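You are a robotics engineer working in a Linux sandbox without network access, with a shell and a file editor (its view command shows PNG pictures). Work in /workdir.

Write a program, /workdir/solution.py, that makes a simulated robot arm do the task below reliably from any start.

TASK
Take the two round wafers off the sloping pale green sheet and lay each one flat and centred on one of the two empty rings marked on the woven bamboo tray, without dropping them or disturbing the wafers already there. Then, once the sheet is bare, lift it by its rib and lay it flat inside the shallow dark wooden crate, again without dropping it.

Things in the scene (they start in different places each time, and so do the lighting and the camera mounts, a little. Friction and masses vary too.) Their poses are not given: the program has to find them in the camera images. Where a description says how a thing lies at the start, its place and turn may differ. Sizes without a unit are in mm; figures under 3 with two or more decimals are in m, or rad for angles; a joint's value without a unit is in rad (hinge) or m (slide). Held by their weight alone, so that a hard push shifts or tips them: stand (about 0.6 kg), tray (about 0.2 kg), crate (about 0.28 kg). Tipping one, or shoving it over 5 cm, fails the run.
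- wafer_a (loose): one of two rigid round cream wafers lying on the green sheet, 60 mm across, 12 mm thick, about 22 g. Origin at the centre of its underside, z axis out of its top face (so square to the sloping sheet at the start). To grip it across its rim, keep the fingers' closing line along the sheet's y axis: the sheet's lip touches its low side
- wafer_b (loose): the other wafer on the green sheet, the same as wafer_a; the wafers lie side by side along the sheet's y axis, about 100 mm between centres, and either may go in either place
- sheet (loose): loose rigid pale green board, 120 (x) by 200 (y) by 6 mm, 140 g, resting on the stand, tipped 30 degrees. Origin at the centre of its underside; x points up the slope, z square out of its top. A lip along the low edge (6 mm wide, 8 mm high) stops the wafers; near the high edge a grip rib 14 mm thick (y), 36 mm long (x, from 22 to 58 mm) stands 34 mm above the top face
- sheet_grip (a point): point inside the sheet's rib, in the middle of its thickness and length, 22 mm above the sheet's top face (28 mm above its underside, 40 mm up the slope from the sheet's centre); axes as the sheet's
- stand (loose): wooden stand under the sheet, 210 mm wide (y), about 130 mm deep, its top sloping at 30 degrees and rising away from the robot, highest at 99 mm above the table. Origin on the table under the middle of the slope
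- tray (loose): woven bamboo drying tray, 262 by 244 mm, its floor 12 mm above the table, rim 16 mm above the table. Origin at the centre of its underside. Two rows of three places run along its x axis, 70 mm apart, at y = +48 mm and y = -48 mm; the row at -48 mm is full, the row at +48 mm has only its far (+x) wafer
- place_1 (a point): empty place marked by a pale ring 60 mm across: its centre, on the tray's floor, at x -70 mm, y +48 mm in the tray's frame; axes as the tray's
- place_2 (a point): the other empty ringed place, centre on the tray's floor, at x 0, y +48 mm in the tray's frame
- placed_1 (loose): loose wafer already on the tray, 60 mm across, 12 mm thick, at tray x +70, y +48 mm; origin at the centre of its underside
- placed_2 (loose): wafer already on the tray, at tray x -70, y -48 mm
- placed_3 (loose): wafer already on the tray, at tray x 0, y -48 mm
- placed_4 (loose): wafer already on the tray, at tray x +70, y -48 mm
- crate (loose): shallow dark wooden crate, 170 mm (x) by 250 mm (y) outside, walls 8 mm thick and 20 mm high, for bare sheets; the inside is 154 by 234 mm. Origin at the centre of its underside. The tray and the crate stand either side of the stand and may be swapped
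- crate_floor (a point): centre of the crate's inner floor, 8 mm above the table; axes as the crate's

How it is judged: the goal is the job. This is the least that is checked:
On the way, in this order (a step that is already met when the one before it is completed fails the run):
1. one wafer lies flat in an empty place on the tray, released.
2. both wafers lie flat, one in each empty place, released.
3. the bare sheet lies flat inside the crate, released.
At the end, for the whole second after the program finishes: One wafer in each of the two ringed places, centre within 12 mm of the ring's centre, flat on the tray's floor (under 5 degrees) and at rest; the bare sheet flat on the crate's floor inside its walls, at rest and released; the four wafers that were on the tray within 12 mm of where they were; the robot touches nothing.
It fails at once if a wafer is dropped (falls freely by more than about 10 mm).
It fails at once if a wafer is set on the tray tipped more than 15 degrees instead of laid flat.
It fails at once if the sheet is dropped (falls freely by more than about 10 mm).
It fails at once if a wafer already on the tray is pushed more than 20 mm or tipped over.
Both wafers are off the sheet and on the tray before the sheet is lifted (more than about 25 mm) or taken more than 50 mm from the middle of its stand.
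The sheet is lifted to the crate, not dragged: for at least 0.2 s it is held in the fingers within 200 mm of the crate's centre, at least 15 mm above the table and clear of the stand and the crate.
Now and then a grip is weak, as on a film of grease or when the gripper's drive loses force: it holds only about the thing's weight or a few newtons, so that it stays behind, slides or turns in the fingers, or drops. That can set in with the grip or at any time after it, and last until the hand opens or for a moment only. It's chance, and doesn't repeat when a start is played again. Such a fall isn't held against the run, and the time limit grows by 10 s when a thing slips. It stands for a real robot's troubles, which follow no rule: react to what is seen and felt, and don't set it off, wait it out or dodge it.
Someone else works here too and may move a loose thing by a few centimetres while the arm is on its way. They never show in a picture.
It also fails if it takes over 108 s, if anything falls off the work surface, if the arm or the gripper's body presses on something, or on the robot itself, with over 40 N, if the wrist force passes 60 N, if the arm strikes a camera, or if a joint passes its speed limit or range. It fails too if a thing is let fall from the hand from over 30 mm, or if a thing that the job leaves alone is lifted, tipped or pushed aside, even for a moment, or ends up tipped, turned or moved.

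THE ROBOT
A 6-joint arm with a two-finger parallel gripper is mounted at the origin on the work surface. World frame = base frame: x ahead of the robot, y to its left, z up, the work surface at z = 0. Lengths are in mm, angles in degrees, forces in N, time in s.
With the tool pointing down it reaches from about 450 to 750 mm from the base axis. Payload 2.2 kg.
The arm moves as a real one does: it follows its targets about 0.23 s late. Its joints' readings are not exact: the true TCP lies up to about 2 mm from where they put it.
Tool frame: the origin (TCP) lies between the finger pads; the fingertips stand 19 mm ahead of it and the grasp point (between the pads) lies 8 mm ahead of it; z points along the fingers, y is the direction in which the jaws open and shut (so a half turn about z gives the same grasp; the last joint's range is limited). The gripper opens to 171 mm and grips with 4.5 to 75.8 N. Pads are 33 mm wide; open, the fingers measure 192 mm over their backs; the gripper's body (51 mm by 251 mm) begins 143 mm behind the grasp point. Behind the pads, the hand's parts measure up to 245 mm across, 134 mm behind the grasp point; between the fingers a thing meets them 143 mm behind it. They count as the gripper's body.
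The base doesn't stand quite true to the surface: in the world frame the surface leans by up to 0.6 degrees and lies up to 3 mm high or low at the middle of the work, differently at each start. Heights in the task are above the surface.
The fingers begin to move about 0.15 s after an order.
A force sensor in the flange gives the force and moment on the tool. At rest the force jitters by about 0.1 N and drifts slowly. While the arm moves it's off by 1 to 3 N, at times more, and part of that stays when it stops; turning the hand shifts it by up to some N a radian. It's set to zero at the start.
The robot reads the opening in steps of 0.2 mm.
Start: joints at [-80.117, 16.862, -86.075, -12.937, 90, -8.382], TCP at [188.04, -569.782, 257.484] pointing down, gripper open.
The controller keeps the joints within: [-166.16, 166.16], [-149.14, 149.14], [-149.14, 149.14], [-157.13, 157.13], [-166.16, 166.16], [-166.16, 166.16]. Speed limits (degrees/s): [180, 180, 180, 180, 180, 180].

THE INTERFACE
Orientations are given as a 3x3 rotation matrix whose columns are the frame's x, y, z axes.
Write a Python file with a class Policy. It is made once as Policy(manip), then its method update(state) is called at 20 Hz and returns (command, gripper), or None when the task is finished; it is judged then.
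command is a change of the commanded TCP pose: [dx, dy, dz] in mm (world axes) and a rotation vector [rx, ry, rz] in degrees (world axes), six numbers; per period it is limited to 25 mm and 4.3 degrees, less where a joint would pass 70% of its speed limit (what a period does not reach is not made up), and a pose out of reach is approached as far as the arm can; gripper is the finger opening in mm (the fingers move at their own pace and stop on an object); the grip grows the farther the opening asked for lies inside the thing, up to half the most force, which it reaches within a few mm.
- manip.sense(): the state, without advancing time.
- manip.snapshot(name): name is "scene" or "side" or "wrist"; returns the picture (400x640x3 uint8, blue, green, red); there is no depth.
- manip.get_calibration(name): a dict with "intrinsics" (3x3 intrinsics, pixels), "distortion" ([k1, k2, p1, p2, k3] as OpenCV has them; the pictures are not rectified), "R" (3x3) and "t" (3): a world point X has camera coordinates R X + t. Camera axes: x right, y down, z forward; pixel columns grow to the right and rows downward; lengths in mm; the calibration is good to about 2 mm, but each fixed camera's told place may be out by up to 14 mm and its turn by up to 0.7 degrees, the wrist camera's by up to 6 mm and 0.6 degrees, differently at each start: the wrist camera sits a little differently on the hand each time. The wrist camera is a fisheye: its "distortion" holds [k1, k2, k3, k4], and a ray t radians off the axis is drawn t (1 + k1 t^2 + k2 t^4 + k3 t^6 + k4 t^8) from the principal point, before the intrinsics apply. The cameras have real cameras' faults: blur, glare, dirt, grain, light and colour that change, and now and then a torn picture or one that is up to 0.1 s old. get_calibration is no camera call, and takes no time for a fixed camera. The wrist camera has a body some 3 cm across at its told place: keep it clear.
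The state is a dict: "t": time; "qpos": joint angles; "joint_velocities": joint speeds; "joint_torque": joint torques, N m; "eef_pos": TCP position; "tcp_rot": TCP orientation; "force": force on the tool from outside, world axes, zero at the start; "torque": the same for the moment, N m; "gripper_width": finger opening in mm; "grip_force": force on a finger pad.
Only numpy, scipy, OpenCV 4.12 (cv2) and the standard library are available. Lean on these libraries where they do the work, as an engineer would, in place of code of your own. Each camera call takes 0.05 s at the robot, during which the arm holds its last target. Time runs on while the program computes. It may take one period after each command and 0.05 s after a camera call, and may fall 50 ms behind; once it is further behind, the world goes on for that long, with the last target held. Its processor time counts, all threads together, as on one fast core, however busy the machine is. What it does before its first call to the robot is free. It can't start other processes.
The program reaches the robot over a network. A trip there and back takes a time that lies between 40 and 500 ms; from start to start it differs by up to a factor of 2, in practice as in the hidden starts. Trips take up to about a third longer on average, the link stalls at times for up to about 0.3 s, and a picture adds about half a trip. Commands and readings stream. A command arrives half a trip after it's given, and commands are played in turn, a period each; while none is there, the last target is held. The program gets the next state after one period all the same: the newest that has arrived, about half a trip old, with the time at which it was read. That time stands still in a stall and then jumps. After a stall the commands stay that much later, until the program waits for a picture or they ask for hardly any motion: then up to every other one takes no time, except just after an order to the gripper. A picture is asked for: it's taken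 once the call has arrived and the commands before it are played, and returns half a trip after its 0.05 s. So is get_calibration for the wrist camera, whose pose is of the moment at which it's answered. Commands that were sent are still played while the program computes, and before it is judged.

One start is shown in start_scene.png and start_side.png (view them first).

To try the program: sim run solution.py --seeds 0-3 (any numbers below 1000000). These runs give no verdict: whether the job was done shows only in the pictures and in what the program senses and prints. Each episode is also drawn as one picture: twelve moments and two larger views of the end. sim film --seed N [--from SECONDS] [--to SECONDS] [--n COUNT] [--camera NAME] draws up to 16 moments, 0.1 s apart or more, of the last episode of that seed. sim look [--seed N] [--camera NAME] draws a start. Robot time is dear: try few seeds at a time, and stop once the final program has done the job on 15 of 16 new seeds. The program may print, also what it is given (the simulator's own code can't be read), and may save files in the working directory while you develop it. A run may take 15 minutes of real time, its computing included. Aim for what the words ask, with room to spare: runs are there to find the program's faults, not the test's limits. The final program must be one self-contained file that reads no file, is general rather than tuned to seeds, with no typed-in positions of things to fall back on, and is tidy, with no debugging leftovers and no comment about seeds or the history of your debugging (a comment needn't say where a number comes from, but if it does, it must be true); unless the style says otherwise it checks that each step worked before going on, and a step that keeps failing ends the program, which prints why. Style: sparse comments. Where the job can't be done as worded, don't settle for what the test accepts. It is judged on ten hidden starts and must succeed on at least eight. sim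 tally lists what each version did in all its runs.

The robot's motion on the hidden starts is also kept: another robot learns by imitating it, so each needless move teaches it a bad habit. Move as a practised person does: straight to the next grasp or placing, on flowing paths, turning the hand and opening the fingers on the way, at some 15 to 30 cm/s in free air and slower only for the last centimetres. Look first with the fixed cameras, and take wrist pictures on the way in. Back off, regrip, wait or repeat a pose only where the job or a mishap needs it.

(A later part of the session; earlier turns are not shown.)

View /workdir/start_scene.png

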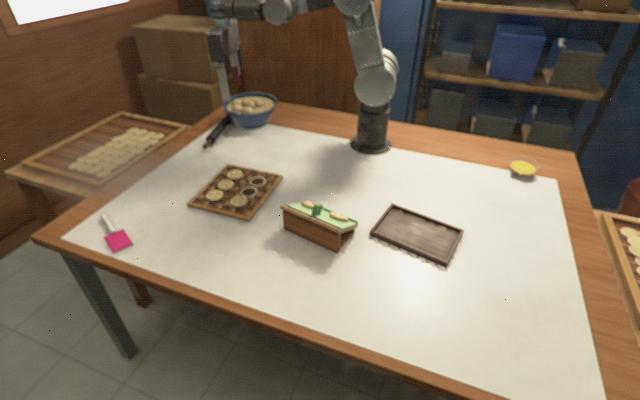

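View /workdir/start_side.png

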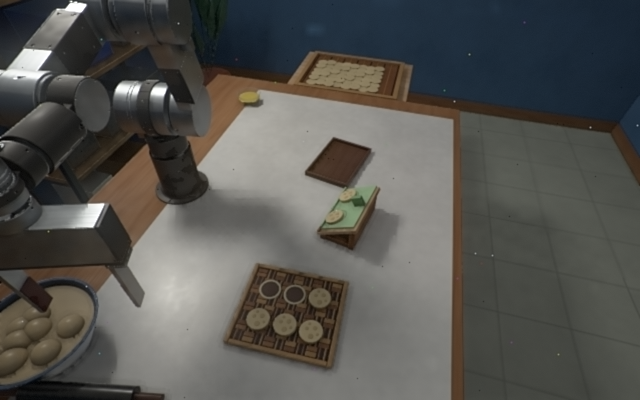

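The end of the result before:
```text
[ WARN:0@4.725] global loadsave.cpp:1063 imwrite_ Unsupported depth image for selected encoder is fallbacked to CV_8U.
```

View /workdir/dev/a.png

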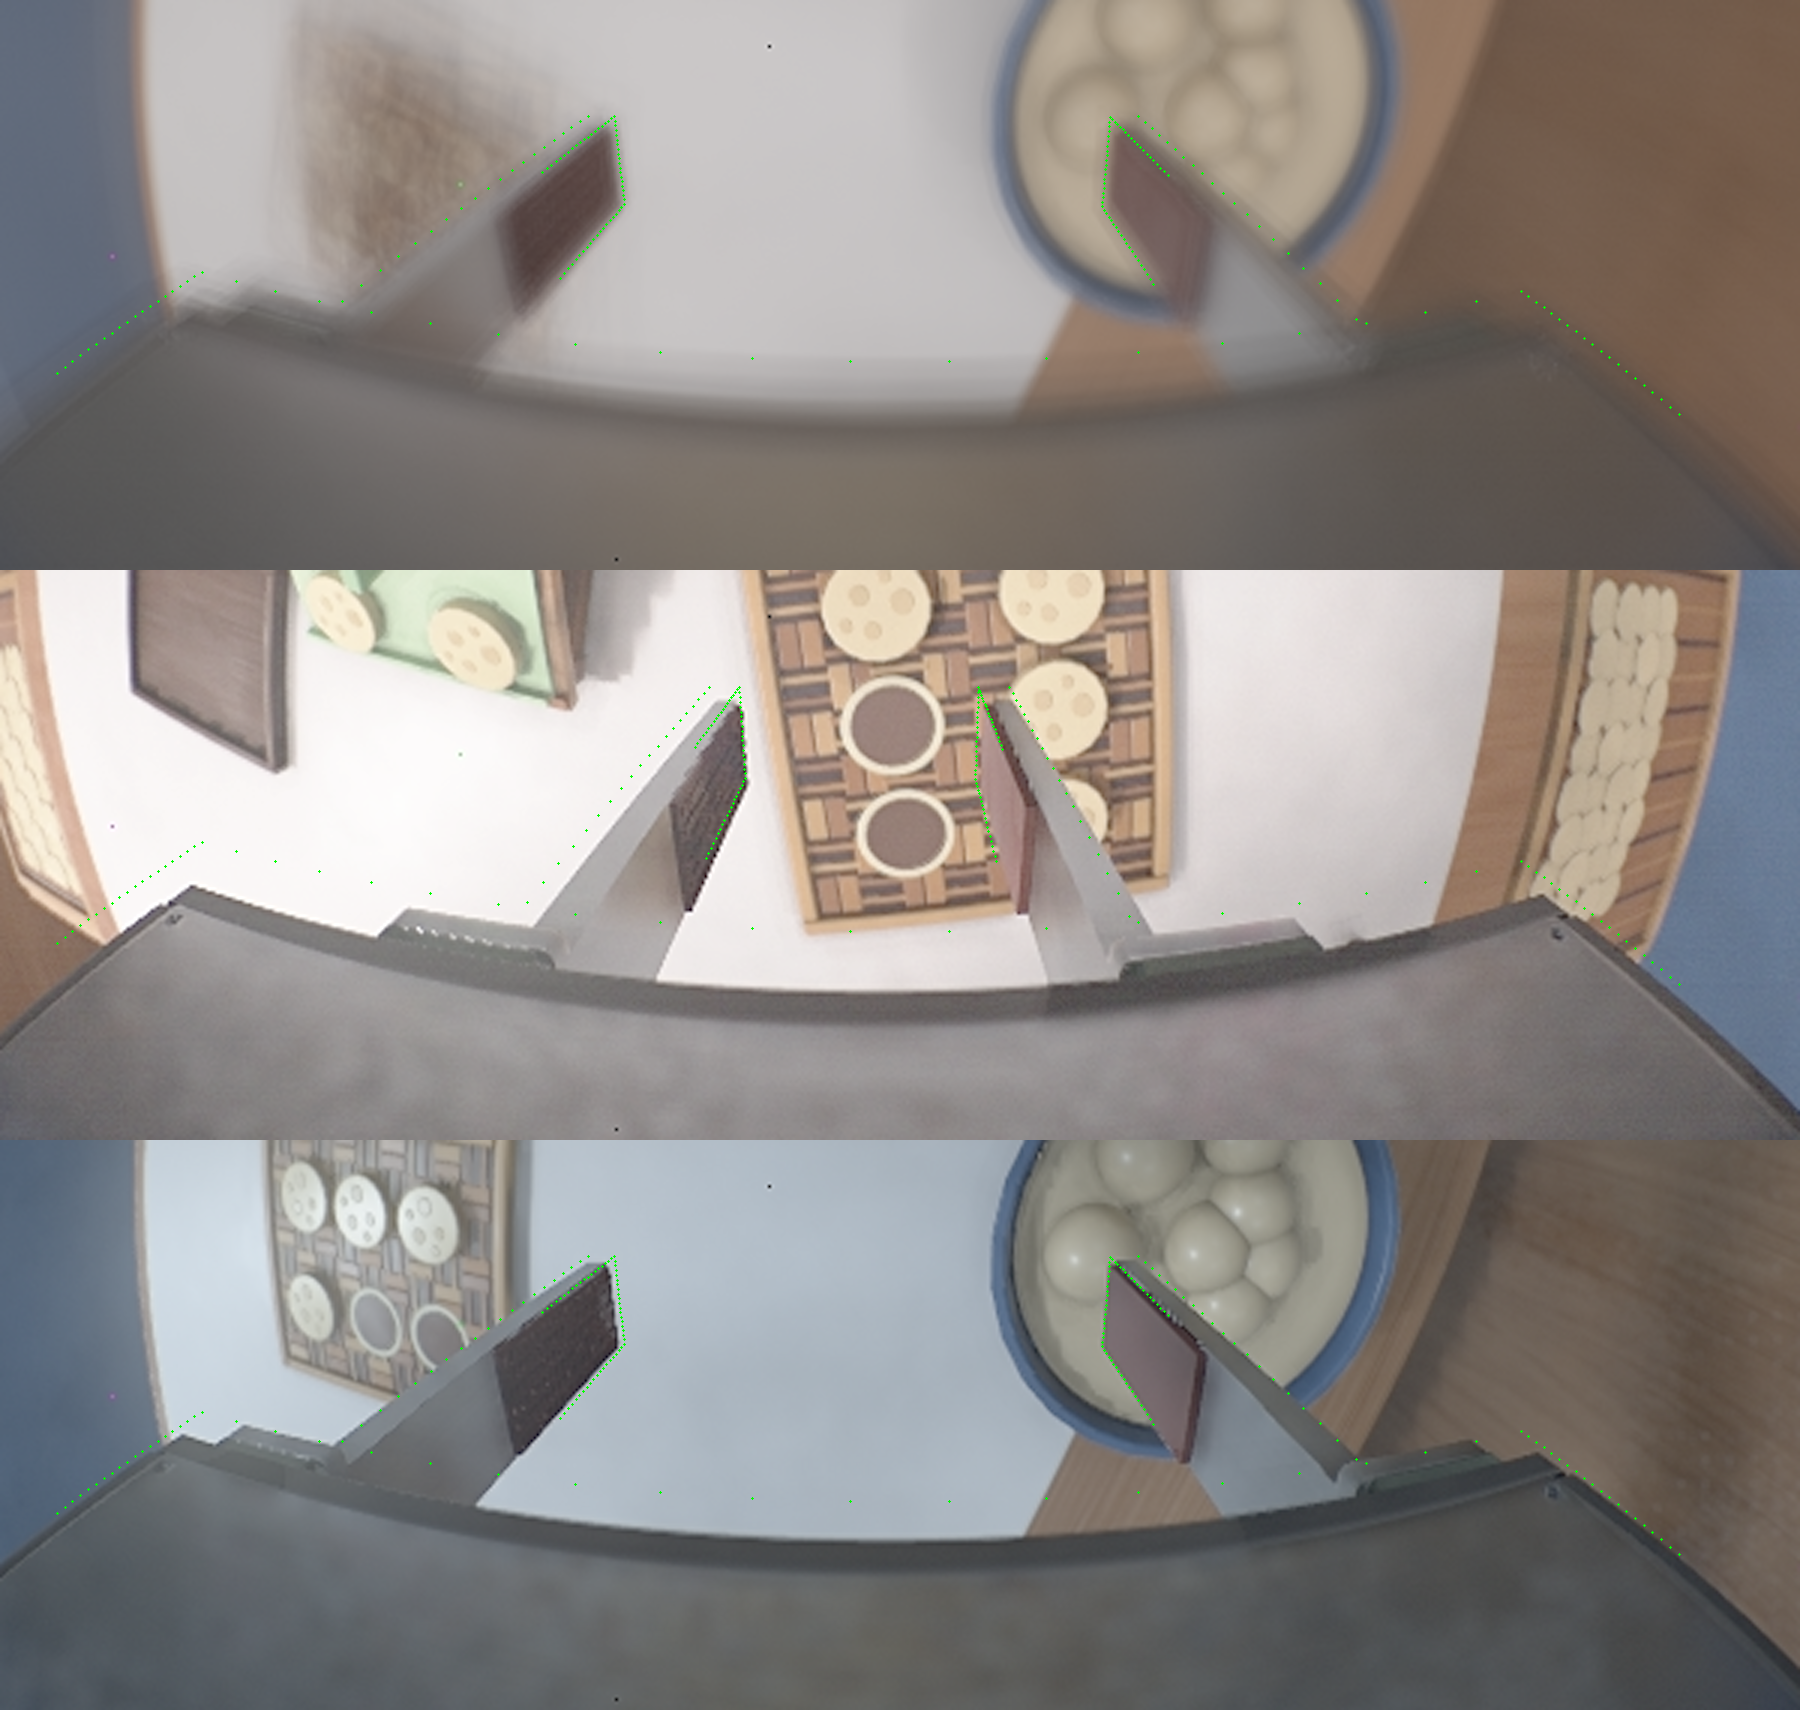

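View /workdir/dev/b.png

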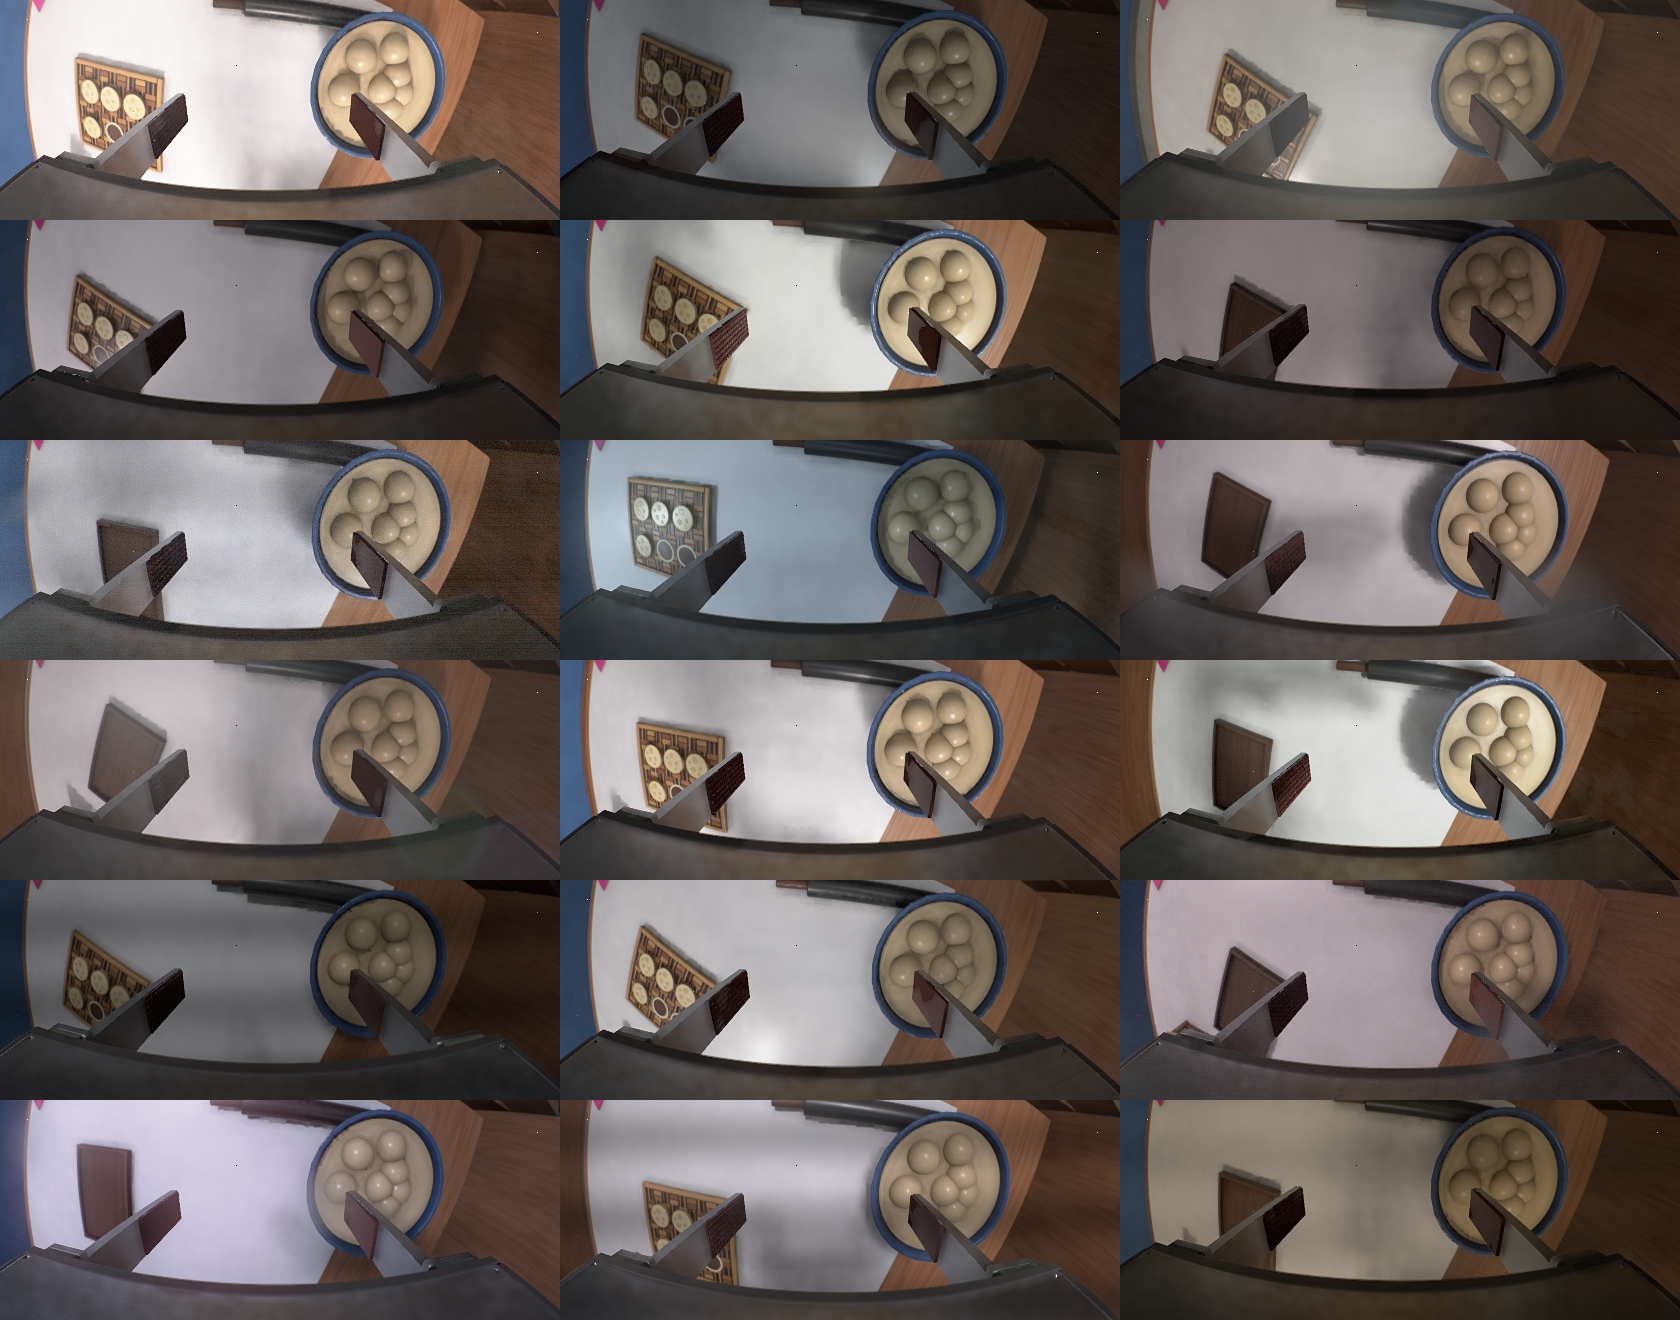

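```bash
cd /workdir; (for s in $(seq 40 79); do for c in wrist scene side; do f=$(sim look --seed $s --camera $c | awk '{print $2}'); mv $f looks/${c}_$s.png; done; done)
python3 - <<'E'
import pickle,cv2,numpy as np
p=pickle.load(open('data/p1.pkl','rb')); w=[q['im'] for q in p['pics'] if q['n']=='wrist']
def z(im,x,y,W=110,H=130,S=6): return cv2.resize((255*(im[y:y+H,x:x+W]/255.)**.7).astype('u1'),None,fx=S,fy=S,interpolation=cv2.INTER_CUBIC)
cv2.imwrite('dev/a.png',np.vstack([np.hstack([z(w[7],205,200),z(w[7],305,200),z(w[7],20,250)]),np.hstack([z(w[8],205,200),z(w[8],305,200),z(w[8],520,250)])]))
E
```

View /workdir/dev/a.png

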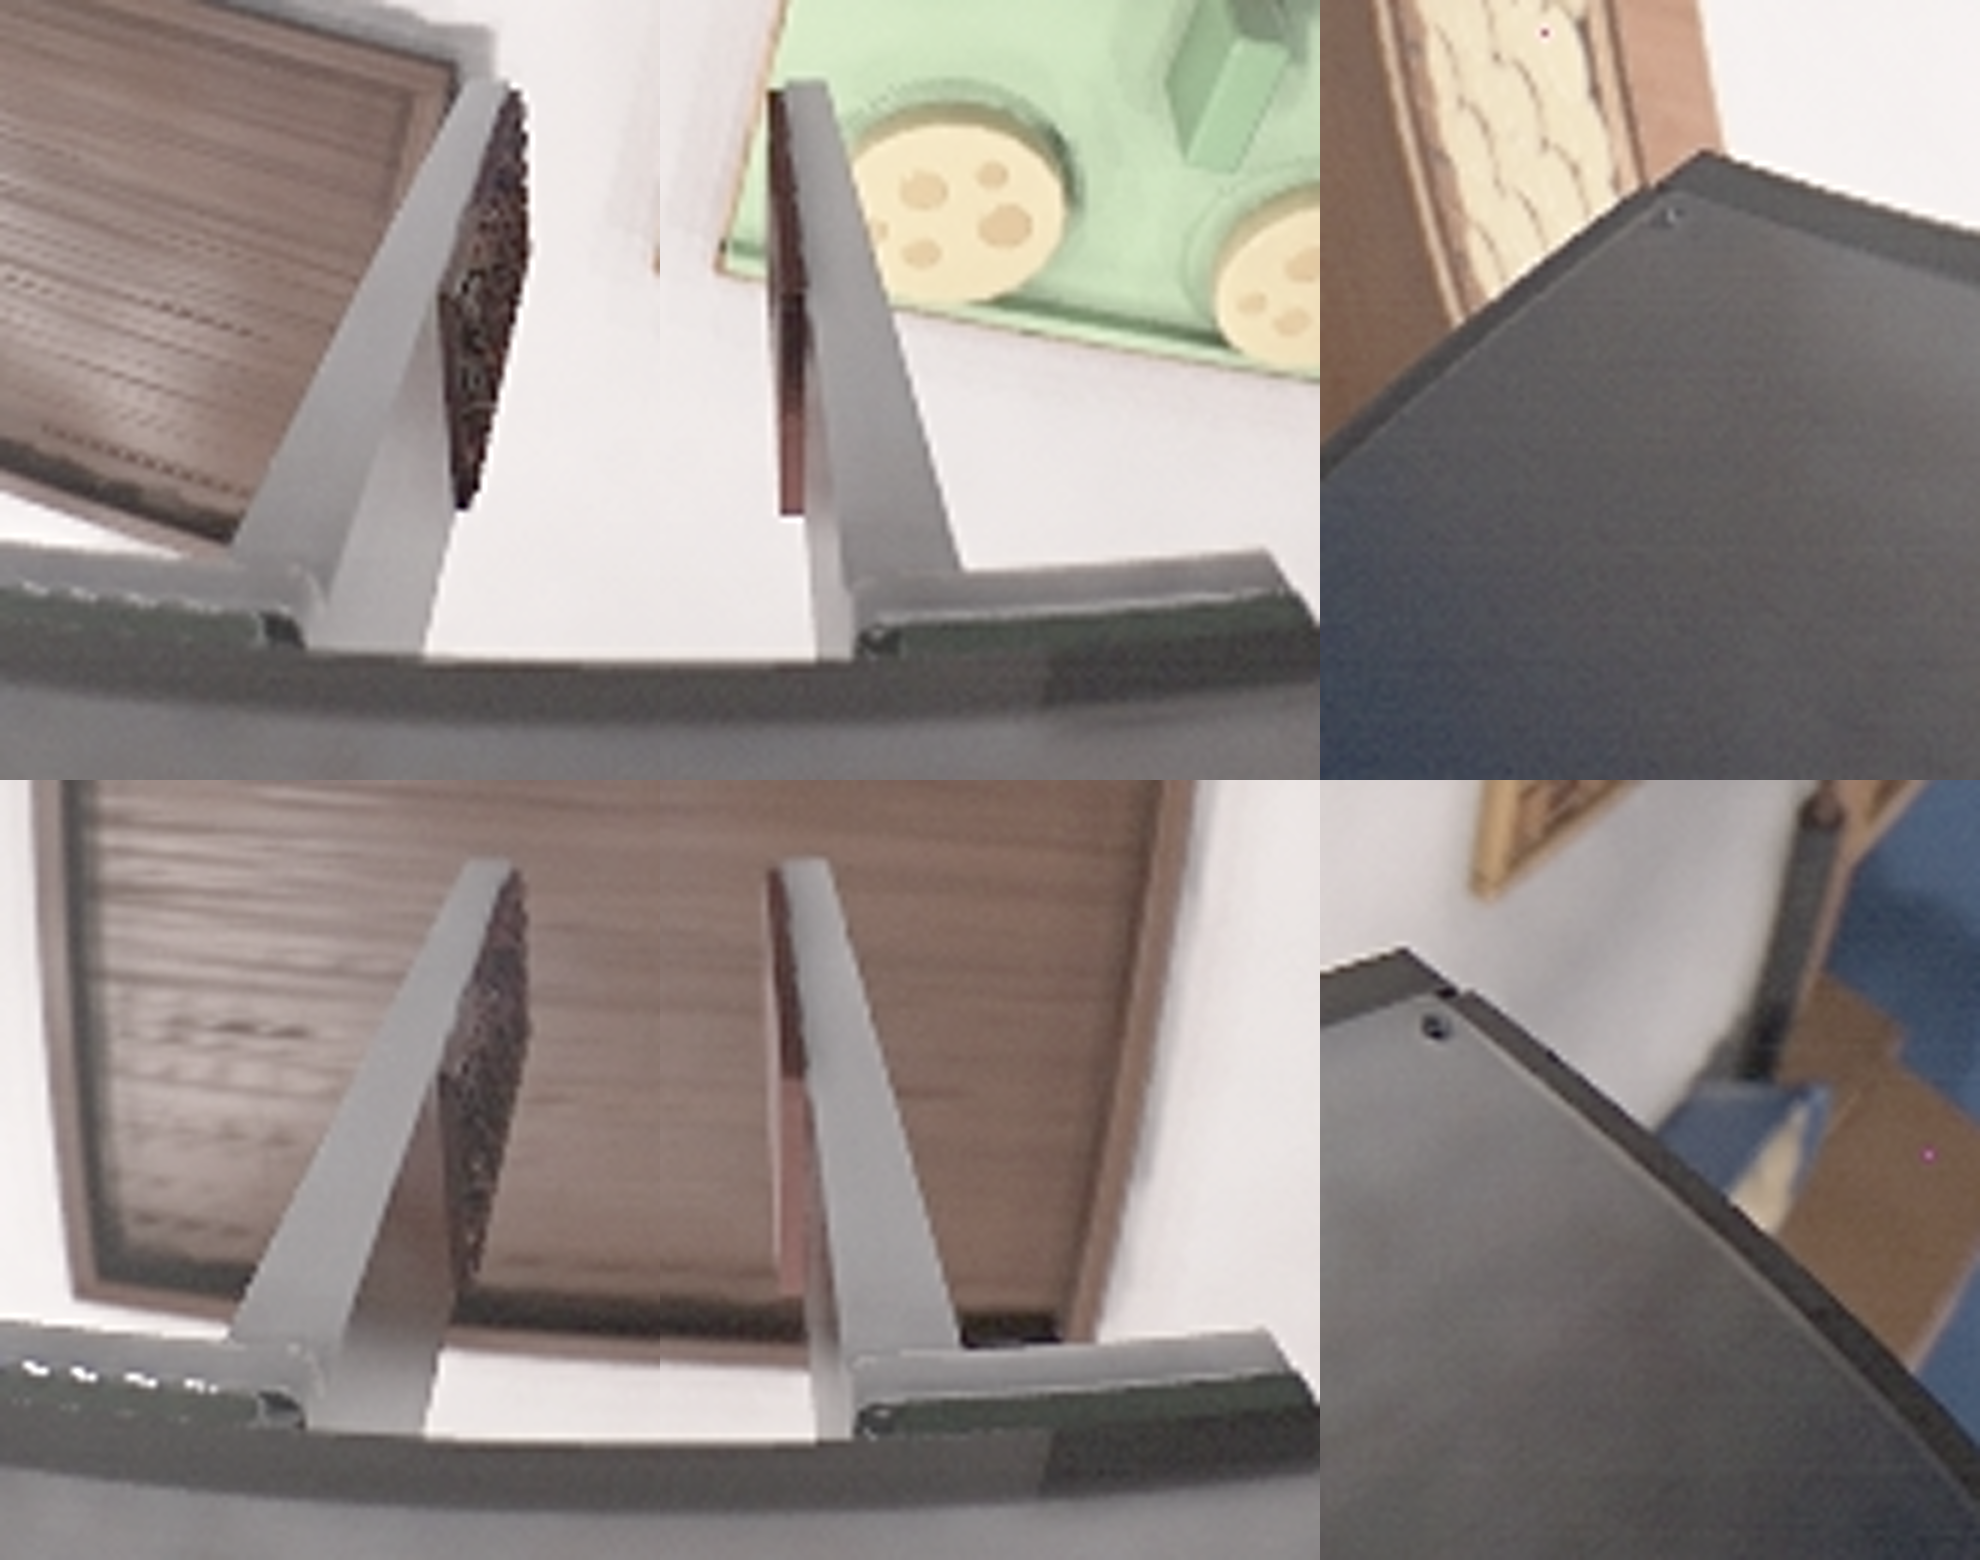

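```bash
cd /workdir; cat > dev/core.py <<'E'
import cv2
import numpy as np
from scipy.spatial.transform import Rotation

cv2.setNumThreads(1)

# Colour contrasts (blue, green, red) that are higher inside an outline than outside it.
GREEN = np.array([-0.3, 1.0, -0.7])
CREAM = np.array([0.0, -1.0, 1.0])
BRIGHT = np.array([0.2, 0.5, 0.3])
WOOD = np.array([-1.0, -0.3, 0.6])
ANY = np.zeros(3)


def pose(xyz=(0, 0, 0), yaw=0.0, slope=0.0):
    """A frame turned by yaw about the vertical, its x axis rising by slope (degrees)."""
    frame = np.eye(4)
    frame[:3, :3] = Rotation.from_euler("ZY", [yaw, -slope], degrees=True).as_matrix()
    frame[:3, 3] = xyz
    return frame


def join(rot, xyz):
    frame = np.eye(4)
    frame[:3, :3], frame[:3, 3] = rot, xyz
    return frame


def apply(frame, points):
    return np.asarray(points, float) @ frame[:3, :3].T + frame[:3, 3]


inv = np.linalg.inv


class View:
    """A picture and the camera that took it."""

    def __init__(self, image, lens, camera):
        self.image = cv2.GaussianBlur(image.astype(np.float32), (0, 0), 0.7)
        self.K, self.D = np.asarray(lens["intrinsics"], float), np.asarray(lens["distortion"], float)
        self.fisheye = len(self.D) == 4
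        self.camera = camera
        self.hidden = np.zeros(image.shape[:2], np.uint8)

    def project(self, points):
        """Pixels of world points, and their derivatives by the points."""
        local, zero = apply(inv(self.camera), points).reshape(1, -1, 3), np.zeros(3)
        local[..., 2] = np.maximum(local[..., 2], 1.0)
        if self.fisheye:
            pixels, jac = cv2.fisheye.projectPoints(local, zero, zero, self.K, self.D)
            jac = jac[:, 11:14]
        else:
            pixels, jac = cv2.projectPoints(local, zero, zero, self.K, self.D)
            jac = jac[:, 3:6]
        return pixels.reshape(-1, 2), jac.reshape(-1, 2, 3) @ self.camera[:3, :3].T

    def find_edges(self, pixels, normals, contrast, reach):
        """Distance along each normal to the best edge, that edge's strength, and whether the spot is in sight."""
        steps = np.arange(-reach - 2, reach + 3)
        grid = (pixels[:, None] + steps[:, None] * normals[:, None]).astype(np.float32)
        profile = cv2.remap(self.image, grid, None, cv2.INTER_LINEAR, borderMode=cv2.BORDER_REPLICATE)
        hidden = cv2.remap(self.hidden, grid, None, cv2.INTER_NEAREST, borderValue=1)[:, 1:-1] > 0
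        fall = (profile[:, :-2] - profile[:, 2:]) / 2
        fall = np.where(contrast.any(1)[:, None], np.einsum("nsc,nc->ns", fall, contrast), np.linalg.norm(fall, axis=2) / 2)
        left, mid, right = fall[:, :-2], fall[:, 1:-1], fall[:, 2:]
        peaks = np.where((mid >= left) & (mid > right) & ~hidden[:, 1:-1], np.maximum(mid, 0), 0)
        best = (np.arange(len(pixels)), np.argmax(peaks * np.exp(-0.5 * (steps[2:-2] / reach) ** 2), axis=1))
        bend = np.minimum(left[best] - 2 * mid[best] + right[best], -1e-6)
        offset = best[1] - reach + np.clip(0.5 * (left[best] - right[best]) / bend, -0.5, 0.5)
        return offset, peaks[best], ~hidden[:, reach + 1]
E
cat > dev/handfit.py <<'E'
import sys; sys.path.insert(0,'dev')
from core import *
import pickle,glob
from scipy.optimize import least_squares
np.set_printoptions(precision=2,suppress=True,linewidth=200)
d=pickle.load(open(sorted(glob.glob('data/p0_*'))[0],'rb')); c=d['wrist_cal']; st=d['state']
M0=inv(join(st['tcp_rot'],st['eef_pos']))@inv(join(c['R'],c['t']))
names='xb zb yb xe ye se xf t0 t1 zt xpL xpR gL gR'.split()
q0=np.array([20,-135,125,20,125,0,14.5,10,10.5,19,-16.5,-16.5,0,0.])
sq=np.array([5,3,3,5,3,.05,2,2,2,.05,1,1,.5,.1])
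def model(q,w):
    xb,zb,yb,xe,ye,se,xf,t0,t1,zt,xpL,xpR,gL,gR=q; h=w/2; L=[]
    def add(a,b,n,k): L.append((np.linspace(a,b,n),np.tile((np.array(b)-a)/np.linalg.norm(np.array(b)-a),(n,1)),np.full(n,k)))
    add((xb,-h+3,zb),(xb,h-3,zb),30,0)
    for s,xp,g in((-1,xpL,gL),(1,xpR,gR)):
        if h+50<115: add((xb,s*(h+50),zb),(xb,s*120,zb),12,0)
        add((xe,s*(ye+se*-15),-145),(xe,s*(ye+se*15),-175),20,1)
        add((xf,s*(h+t0),15),(xf,s*(h+t1),-105),24,2)
        add((xf,s*(h+4),zt),(xf,s*(h+7),zt),4,3)
        if s*(s*h-12.8)>15:
            add((-13,s*(h+g),zt),(12,s*(h+g),zt),10,4)
            add((xp,s*(h+g),13),(xp,s*(h+g),-55),14,5)
    return [np.concatenate(x) for x in zip(*L)]
def cam(x): return join(M0[:3,:3]@Rotation.from_rotvec(x[3:],degrees=True).as_matrix(),M0[:3,3]+x[:3])
sets=[[(View(cv2.imread(f'looks/wrist_{s}.png'),c,M0),171.2)] for s in range(80)]
p=pickle.load(open('data/p1.pkl','rb'))
sets[0]+=[(View(k['im'],c,M0),k['b']['gripper_width']) for k in p['pics'] if k['n']=='wrist'][2:]
X=np.zeros((len(sets),6)); q=q0.copy(); sx=np.array([3,3,3,.3,.3,.3])
for it,reach in enumerate([20,14,8,5,4,3,3,3,3,3,3]):
    n=len(q); H=np.zeros((n+X.size,)*2); g=np.zeros(len(H)); H[:n,:n]+=np.diag(sq**-2.)*30; g[:n]+=30*(q0-q)/sq**2; R=[];Ks=[]
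    for i,S in enumerate(sets):
        sl=slice(n+6*i,n+6*i+6); H[sl,sl]+=np.diag(sx**-2.); g[sl]-=X[i]/sx**2
        for v,w in S:
            v.camera=cam(X[i]); P,T,k=model(q,w); uv,J=v.project(P); t=np.einsum('nij,nj->ni',J,T); t/=np.linalg.norm(t,axis=1)[:,None]; nn=np.c_[-t[:,1],t[:,0]]
            off,sg,vis=v.find_edges(uv,nn,np.zeros((len(P),3)),reach)
            G=np.einsum('ni,nij->nj',nn,J)
            A=np.array([(G*(model(q+e*1e-3,w)[0]-P)).sum(1)/1e-3 for e in np.eye(n)]).T
            B=-np.c_[G,np.radians(np.cross(P-v.camera[:3,3],G)@v.camera[:3,:3])]
            W=np.minimum(sg/6,1)*vis/(1+(off/(reach/6))**2)**(1 if it<4 else 2)/.7**2
            if it<1: W*=k==0
            idx=np.r_[np.arange(n),np.arange(sl.start,sl.stop)]; Z=np.c_[A,B]
            H[np.ix_(idx,idx)]+=Z.T@(Z*W[:,None]); g[idx]+=Z.T@(W*off); R.append(off[sg>4]);Ks.append(k[sg>4])
    dx=np.linalg.solve(H,g); q+=dx[:n]; X+=dx[n:].reshape(-1,6); R=np.concatenate(R);Ks=np.concatenate(Ks)
    print(reach,[round(np.median(abs(R[Ks==k])),2) for k in range(6)])
print(dict(zip(names,q.round(2).tolist()))); print(X.mean(0),X.std(0)); print(X[:20]); print(np.linalg.norm(X[:,:3],axis=1))
print(np.sqrt(np.diag(np.linalg.inv(H)))[:n+12])
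out=[]
for v,w in [sets[0][5],sets[1][0],sets[2][0]]:
    im=cv2.resize((255*(v.image[190:360,20:620]/255)**.6).astype('u1'),None,fx=3,fy=3,interpolation=cv2.INTER_CUBIC)
    for u in v.project(model(q,w)[0])[0]: cv2.circle(im,tuple(np.round((u-[20,190]+.5)*3-.5).astype(int)),1,(0,255,0),-1)
    out.append(im)
cv2.imwrite('dev/a.png',np.vstack(out))
E
python3 dev/handfit.py
```

View /workdir/dev/a.png

```text
20 [np.float64(5.96), np.float64(6.56), np.float64(3.63), np.float64(2.38), np.float64(1.72), np.float64(2.51)]
14 [np.float64(0.93), np.float64(6.81), np.float64(2.9), np.float64(1.19), np.float64(1.93), np.float64(2.22)]
8 [np.float64(0.3), np.float64(1.5), np.float64(2.0), np.float64(0.81), np.float64(0.58), np.float64(0.81)]
5 [np.float64(0.21), np.float64(0.59), np.float64(1.11), np.float64(0.64), np.float64(0.3), np.float64(0.42)]
4 [np.float64(0.18), np.float64(0.43), np.float64(0.64), np.float64(0.59), np.float64(0.24), np.float64(0.24)]
3 [np.float64(0.14), np.float64(0.36), np.float64(0.25), np.float64(0.52), np.float64(0.2), np.float64(0.16)]
3 [np.float64(0.13), np.float64(0.34), np.float64(0.18), np.float64(0.5), np.float64(0.18), np.float64(0.12)]
3 [np.float64(0.13), np.float64(0.3), np.float64(0.16), np.float64(0.44), np.float64(0.16), np.float64(0.11)]
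3 [np.float64(0.13), np.float64(0.24), np.float64(0.15), np.float64(0.4), np.float64(0.16), np.float64(0.11)]
3 [np.float64(0.12), np.float64(0.2), np.float64(0.14), np.float64(0.38), np.float64(0.15), np.float64(0.1)]
3 [np.float64(0.12), np.float64(0.16), np.float64(0.14), np.float64(0.34), np.float64(0.14), np.float64(0.1)]
{'xb': 19.59, 'zb': -135.66, 'yb': 125.0, 'xe': 22.71, 'ye': 125.56, 'se': 0.0, 'xf': 14.64, 't0': 9.96, 't1': 11.83, 'zt': 19.0, 'xpL': -16.14, 'xpR': -16.68, 'gL': 0.27, 'gR': -0.01}
[-1.02 -0.01  0.47 -0.03  0.06  0.04] [2.8  1.82 2.68 0.33 0.23 0.27]
[[ 0.93 -3.66  2.86  0.28  0.51  0.29]
 [-0.1   2.97  1.91  0.33  0.21  0.2 ]
 [ 2.27 -1.07  0.32  0.16 -0.14 -0.24]
 [-2.72 -0.92  3.53  0.33  0.22  0.2 ]
 [-3.83 -0.89 -4.12  0.35  0.14  0.36]
 [-6.46 -1.8  -1.74  0.19 -0.   -0.17]
 [-0.95 -0.87  4.2   0.3  -0.13 -0.05]
 [-2.52  1.09  2.    0.49 -0.01  0.31]
 [ 2.04  1.83  0.96 -0.46 -0.25 -0.47]
 [-1.3  -2.52  3.17 -0.17 -0.09  0.08]
 [ 1.17  2.79 -1.85  0.19  0.27  0.27]
 [ 4.26  0.21 -1.87 -0.12 -0.73 -0.4 ]
 [-1.07 -0.44  2.38 -0.31  0.09  0.06]
 [-0.13 -1.28  2.27  0.1  -0.18 -0.23]
 [ 1.59 -1.68  2.05 -0.19  0.14  0.2 ]
 [-2.5   3.44  3.49  0.26  0.48  0.12]
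 [ 3.11  1.36  2.95 -0.25 -0.35 -0.35]
 [-5.52  0.73  5.02  0.19 -0.12 -0.33]
 [ 1.42 -1.2   5.42  0.18  0.   -0.17]
 [ 0.31  2.48  1.5  -0.24  0.08 -0.25]]
[4.74 3.54 2.52 4.55 5.7  6.93 4.4  3.4  2.9  4.25 3.54 4.66 2.64 2.61 3.09 5.5  4.5  7.49 5.73 2.92 2.6  4.59 1.32 5.43 5.71 2.89 3.29 4.58 3.9  4.71 2.42 6.63 4.71 7.32 3.15 3.72 3.43 2.67 3.15
 5.41 5.29 5.77 1.33 6.28 6.09 1.12 3.7  5.34 5.24 5.78 1.88 5.03 4.48 4.18 3.53 4.9  5.18 5.89 5.63 4.54 4.92 2.58 3.36 2.09 5.34 4.55 4.78 4.17 1.93 5.06 4.01 0.83 5.38 4.26 5.88 3.97 3.12 2.63
 4.46 2.68]
[0.36 0.46 0.55 0.19 0.32 0.   0.12 0.07 0.08 0.01 0.12 0.12 0.05 0.02 0.14 0.17 0.13 0.03 0.04 0.02 0.19 0.81 0.19 0.06 0.16 0.09]
```

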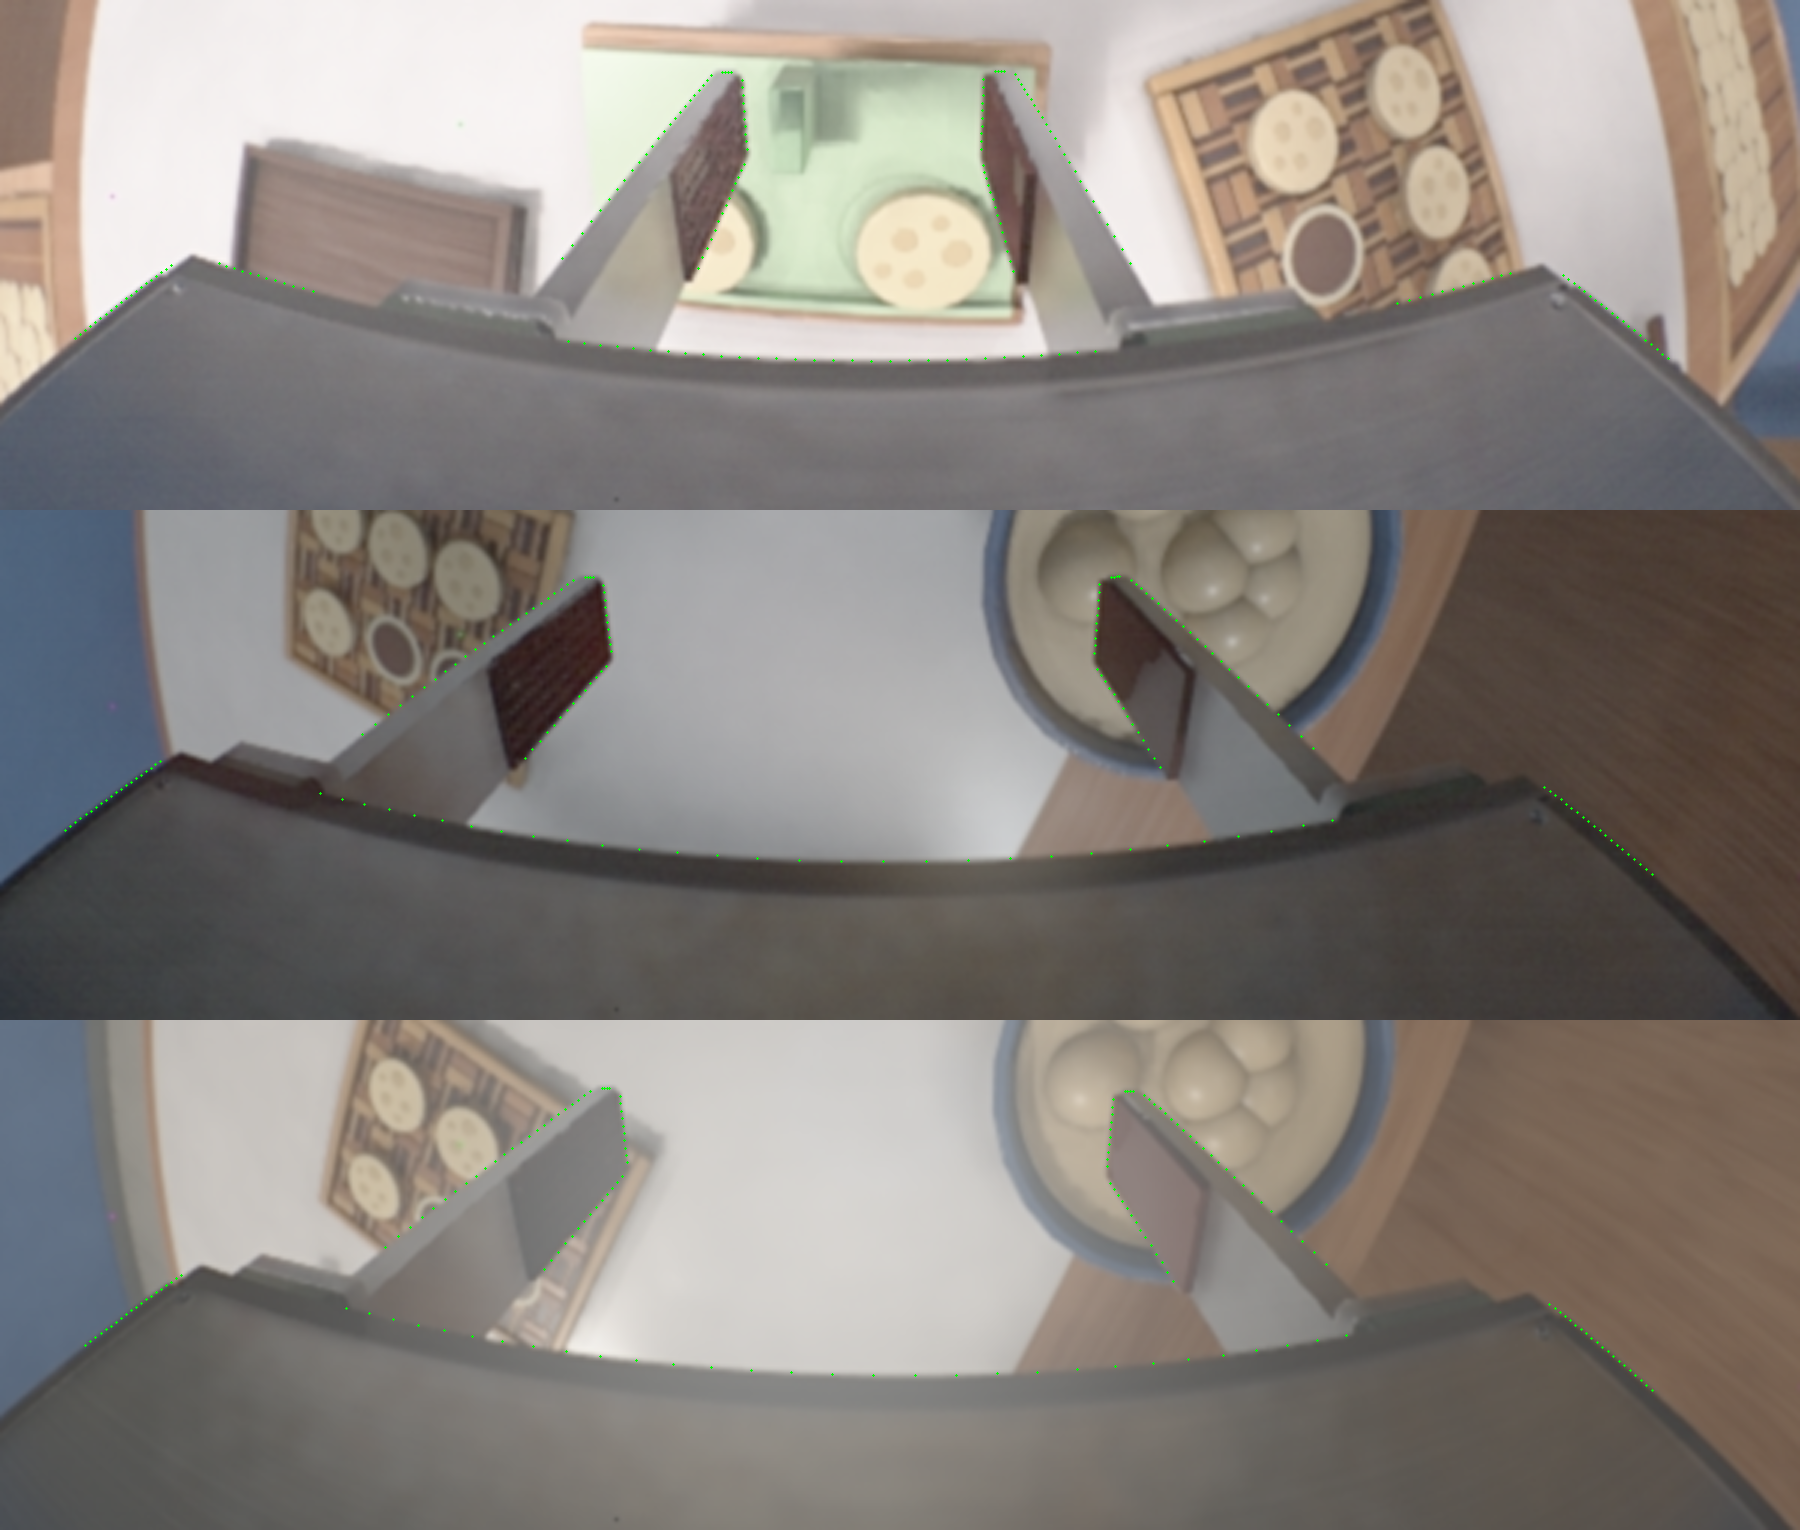

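```bash
cd /workdir; sed -i 's/\[20,14,8,5,4,3,3,3,3,3,3\]/[20,14,10,8,8,6,6,6,6,5,5,4,4,4,3,3,3,3,3,3]/; s/q0=np.array(.*/q0=np.array([20,-135.5,125,23,125.5,0,14.7,10,11.8,19,-16.3,-16.5,0.2,0.])/' dev/handfit.py; python3 dev/handfit.py | tail -32
```

```text
3 [np.float64(0.11), np.float64(0.12), np.float64(0.1), np.float64(0.26), np.float64(0.11), np.float64(0.08)]
3 [np.float64(0.11), np.float64(0.11), np.float64(0.1), np.float64(0.26), np.float64(0.11), np.float64(0.07)]
3 [np.float64(0.11), np.float64(0.1), np.float64(0.1), np.float64(0.25), np.float64(0.1), np.float64(0.08)]
3 [np.float64(0.11), np.float64(0.09), np.float64(0.1), np.float64(0.24), np.float64(0.1), np.float64(0.07)]
3 [np.float64(0.11), np.float64(0.09), np.float64(0.1), np.float64(0.25), np.float64(0.1), np.float64(0.07)]
3 [np.float64(0.11), np.float64(0.09), np.float64(0.1), np.float64(0.25), np.float64(0.1), np.float64(0.07)]
{'xb': 20.27, 'zb': -136.35, 'yb': 125.0, 'xe': 23.18, 'ye': 125.68, 'se': 0.0, 'xf': 14.82, 't0': 9.89, 't1': 12.04, 'zt': 19.0, 'xpL': -16.06, 'xpR': -16.49, 'gL': 0.39, 'gR': -0.01}
[-1.    0.06  0.66 -0.04  0.05  0.04] [2.87 1.99 2.61 0.29 0.21 0.24]
[[ 1.58 -3.62  2.58  0.15  0.5   0.29]
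 [ 0.48  2.94  1.66  0.23  0.21  0.2 ]
 [ 2.9  -1.09  0.06  0.03 -0.14 -0.25]
 [-2.11 -0.93  3.29  0.21  0.22  0.19]
 [-3.2  -0.96 -4.35  0.23  0.15  0.34]
 [-5.85 -1.68 -1.93  0.06 -0.03 -0.16]
 [-0.28 -1.05  4.27  0.11 -0.18 -0.11]
 [-1.95  1.23  1.78  0.38 -0.04  0.32]
 [ 2.39  2.05  0.95 -0.49 -0.34 -0.57]
 [-0.71 -2.54  2.93 -0.28 -0.09  0.07]
 [ 1.78  2.8  -2.1   0.08  0.27  0.26]
 [ 2.96 -1.64 -1.26  0.14 -0.32 -0.16]
 [-0.99  0.39  3.1  -0.51  0.03 -0.04]
 [-0.57 -3.15  3.97 -0.25 -0.18 -0.1 ]
 [ 1.3  -1.8   2.15 -0.05  0.16  0.19]
 [-2.37  3.3   3.37  0.29  0.56  0.24]
 [ 1.14  0.74  4.01  0.3  -0.13 -0.16]
 [-4.91  0.56  4.76  0.07 -0.09 -0.35]
 [ 1.98 -1.26  5.17  0.08  0.01 -0.17]
 [ 0.7   2.52  1.32 -0.28  0.05 -0.3 ]]
[4.72 3.41 3.1  4.02 5.48 6.38 4.41 2.91 3.29 3.94 3.93 3.61 3.27 5.1  3.09 5.28 4.23 6.86 5.67 2.93 3.9  3.98 1.74 5.38 7.01 3.27 3.46 4.51 3.84 4.66 2.62 6.2  4.16 6.7  3.62 4.13 3.3  3.   3.13
 4.89 5.29 7.17 1.46 5.63 5.71 1.75 3.04 5.11 6.42 5.18 3.8  4.83 4.17 3.34 3.54 6.81 5.15 5.34 5.02 4.2  4.8  2.81 3.42 2.66 5.07 4.36 4.47 4.48 3.9  5.14 5.14 0.86 6.57 4.95 5.49 4.59 3.78 2.51
 4.86 4.03]
[0.36 0.45 0.55 0.18 0.29 0.   0.12 0.06 0.07 0.01 0.12 0.12 0.05 0.02 0.14 0.16 0.12 0.03 0.04 0.02 0.19 0.8  0.18 0.06 0.16 0.09]
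```

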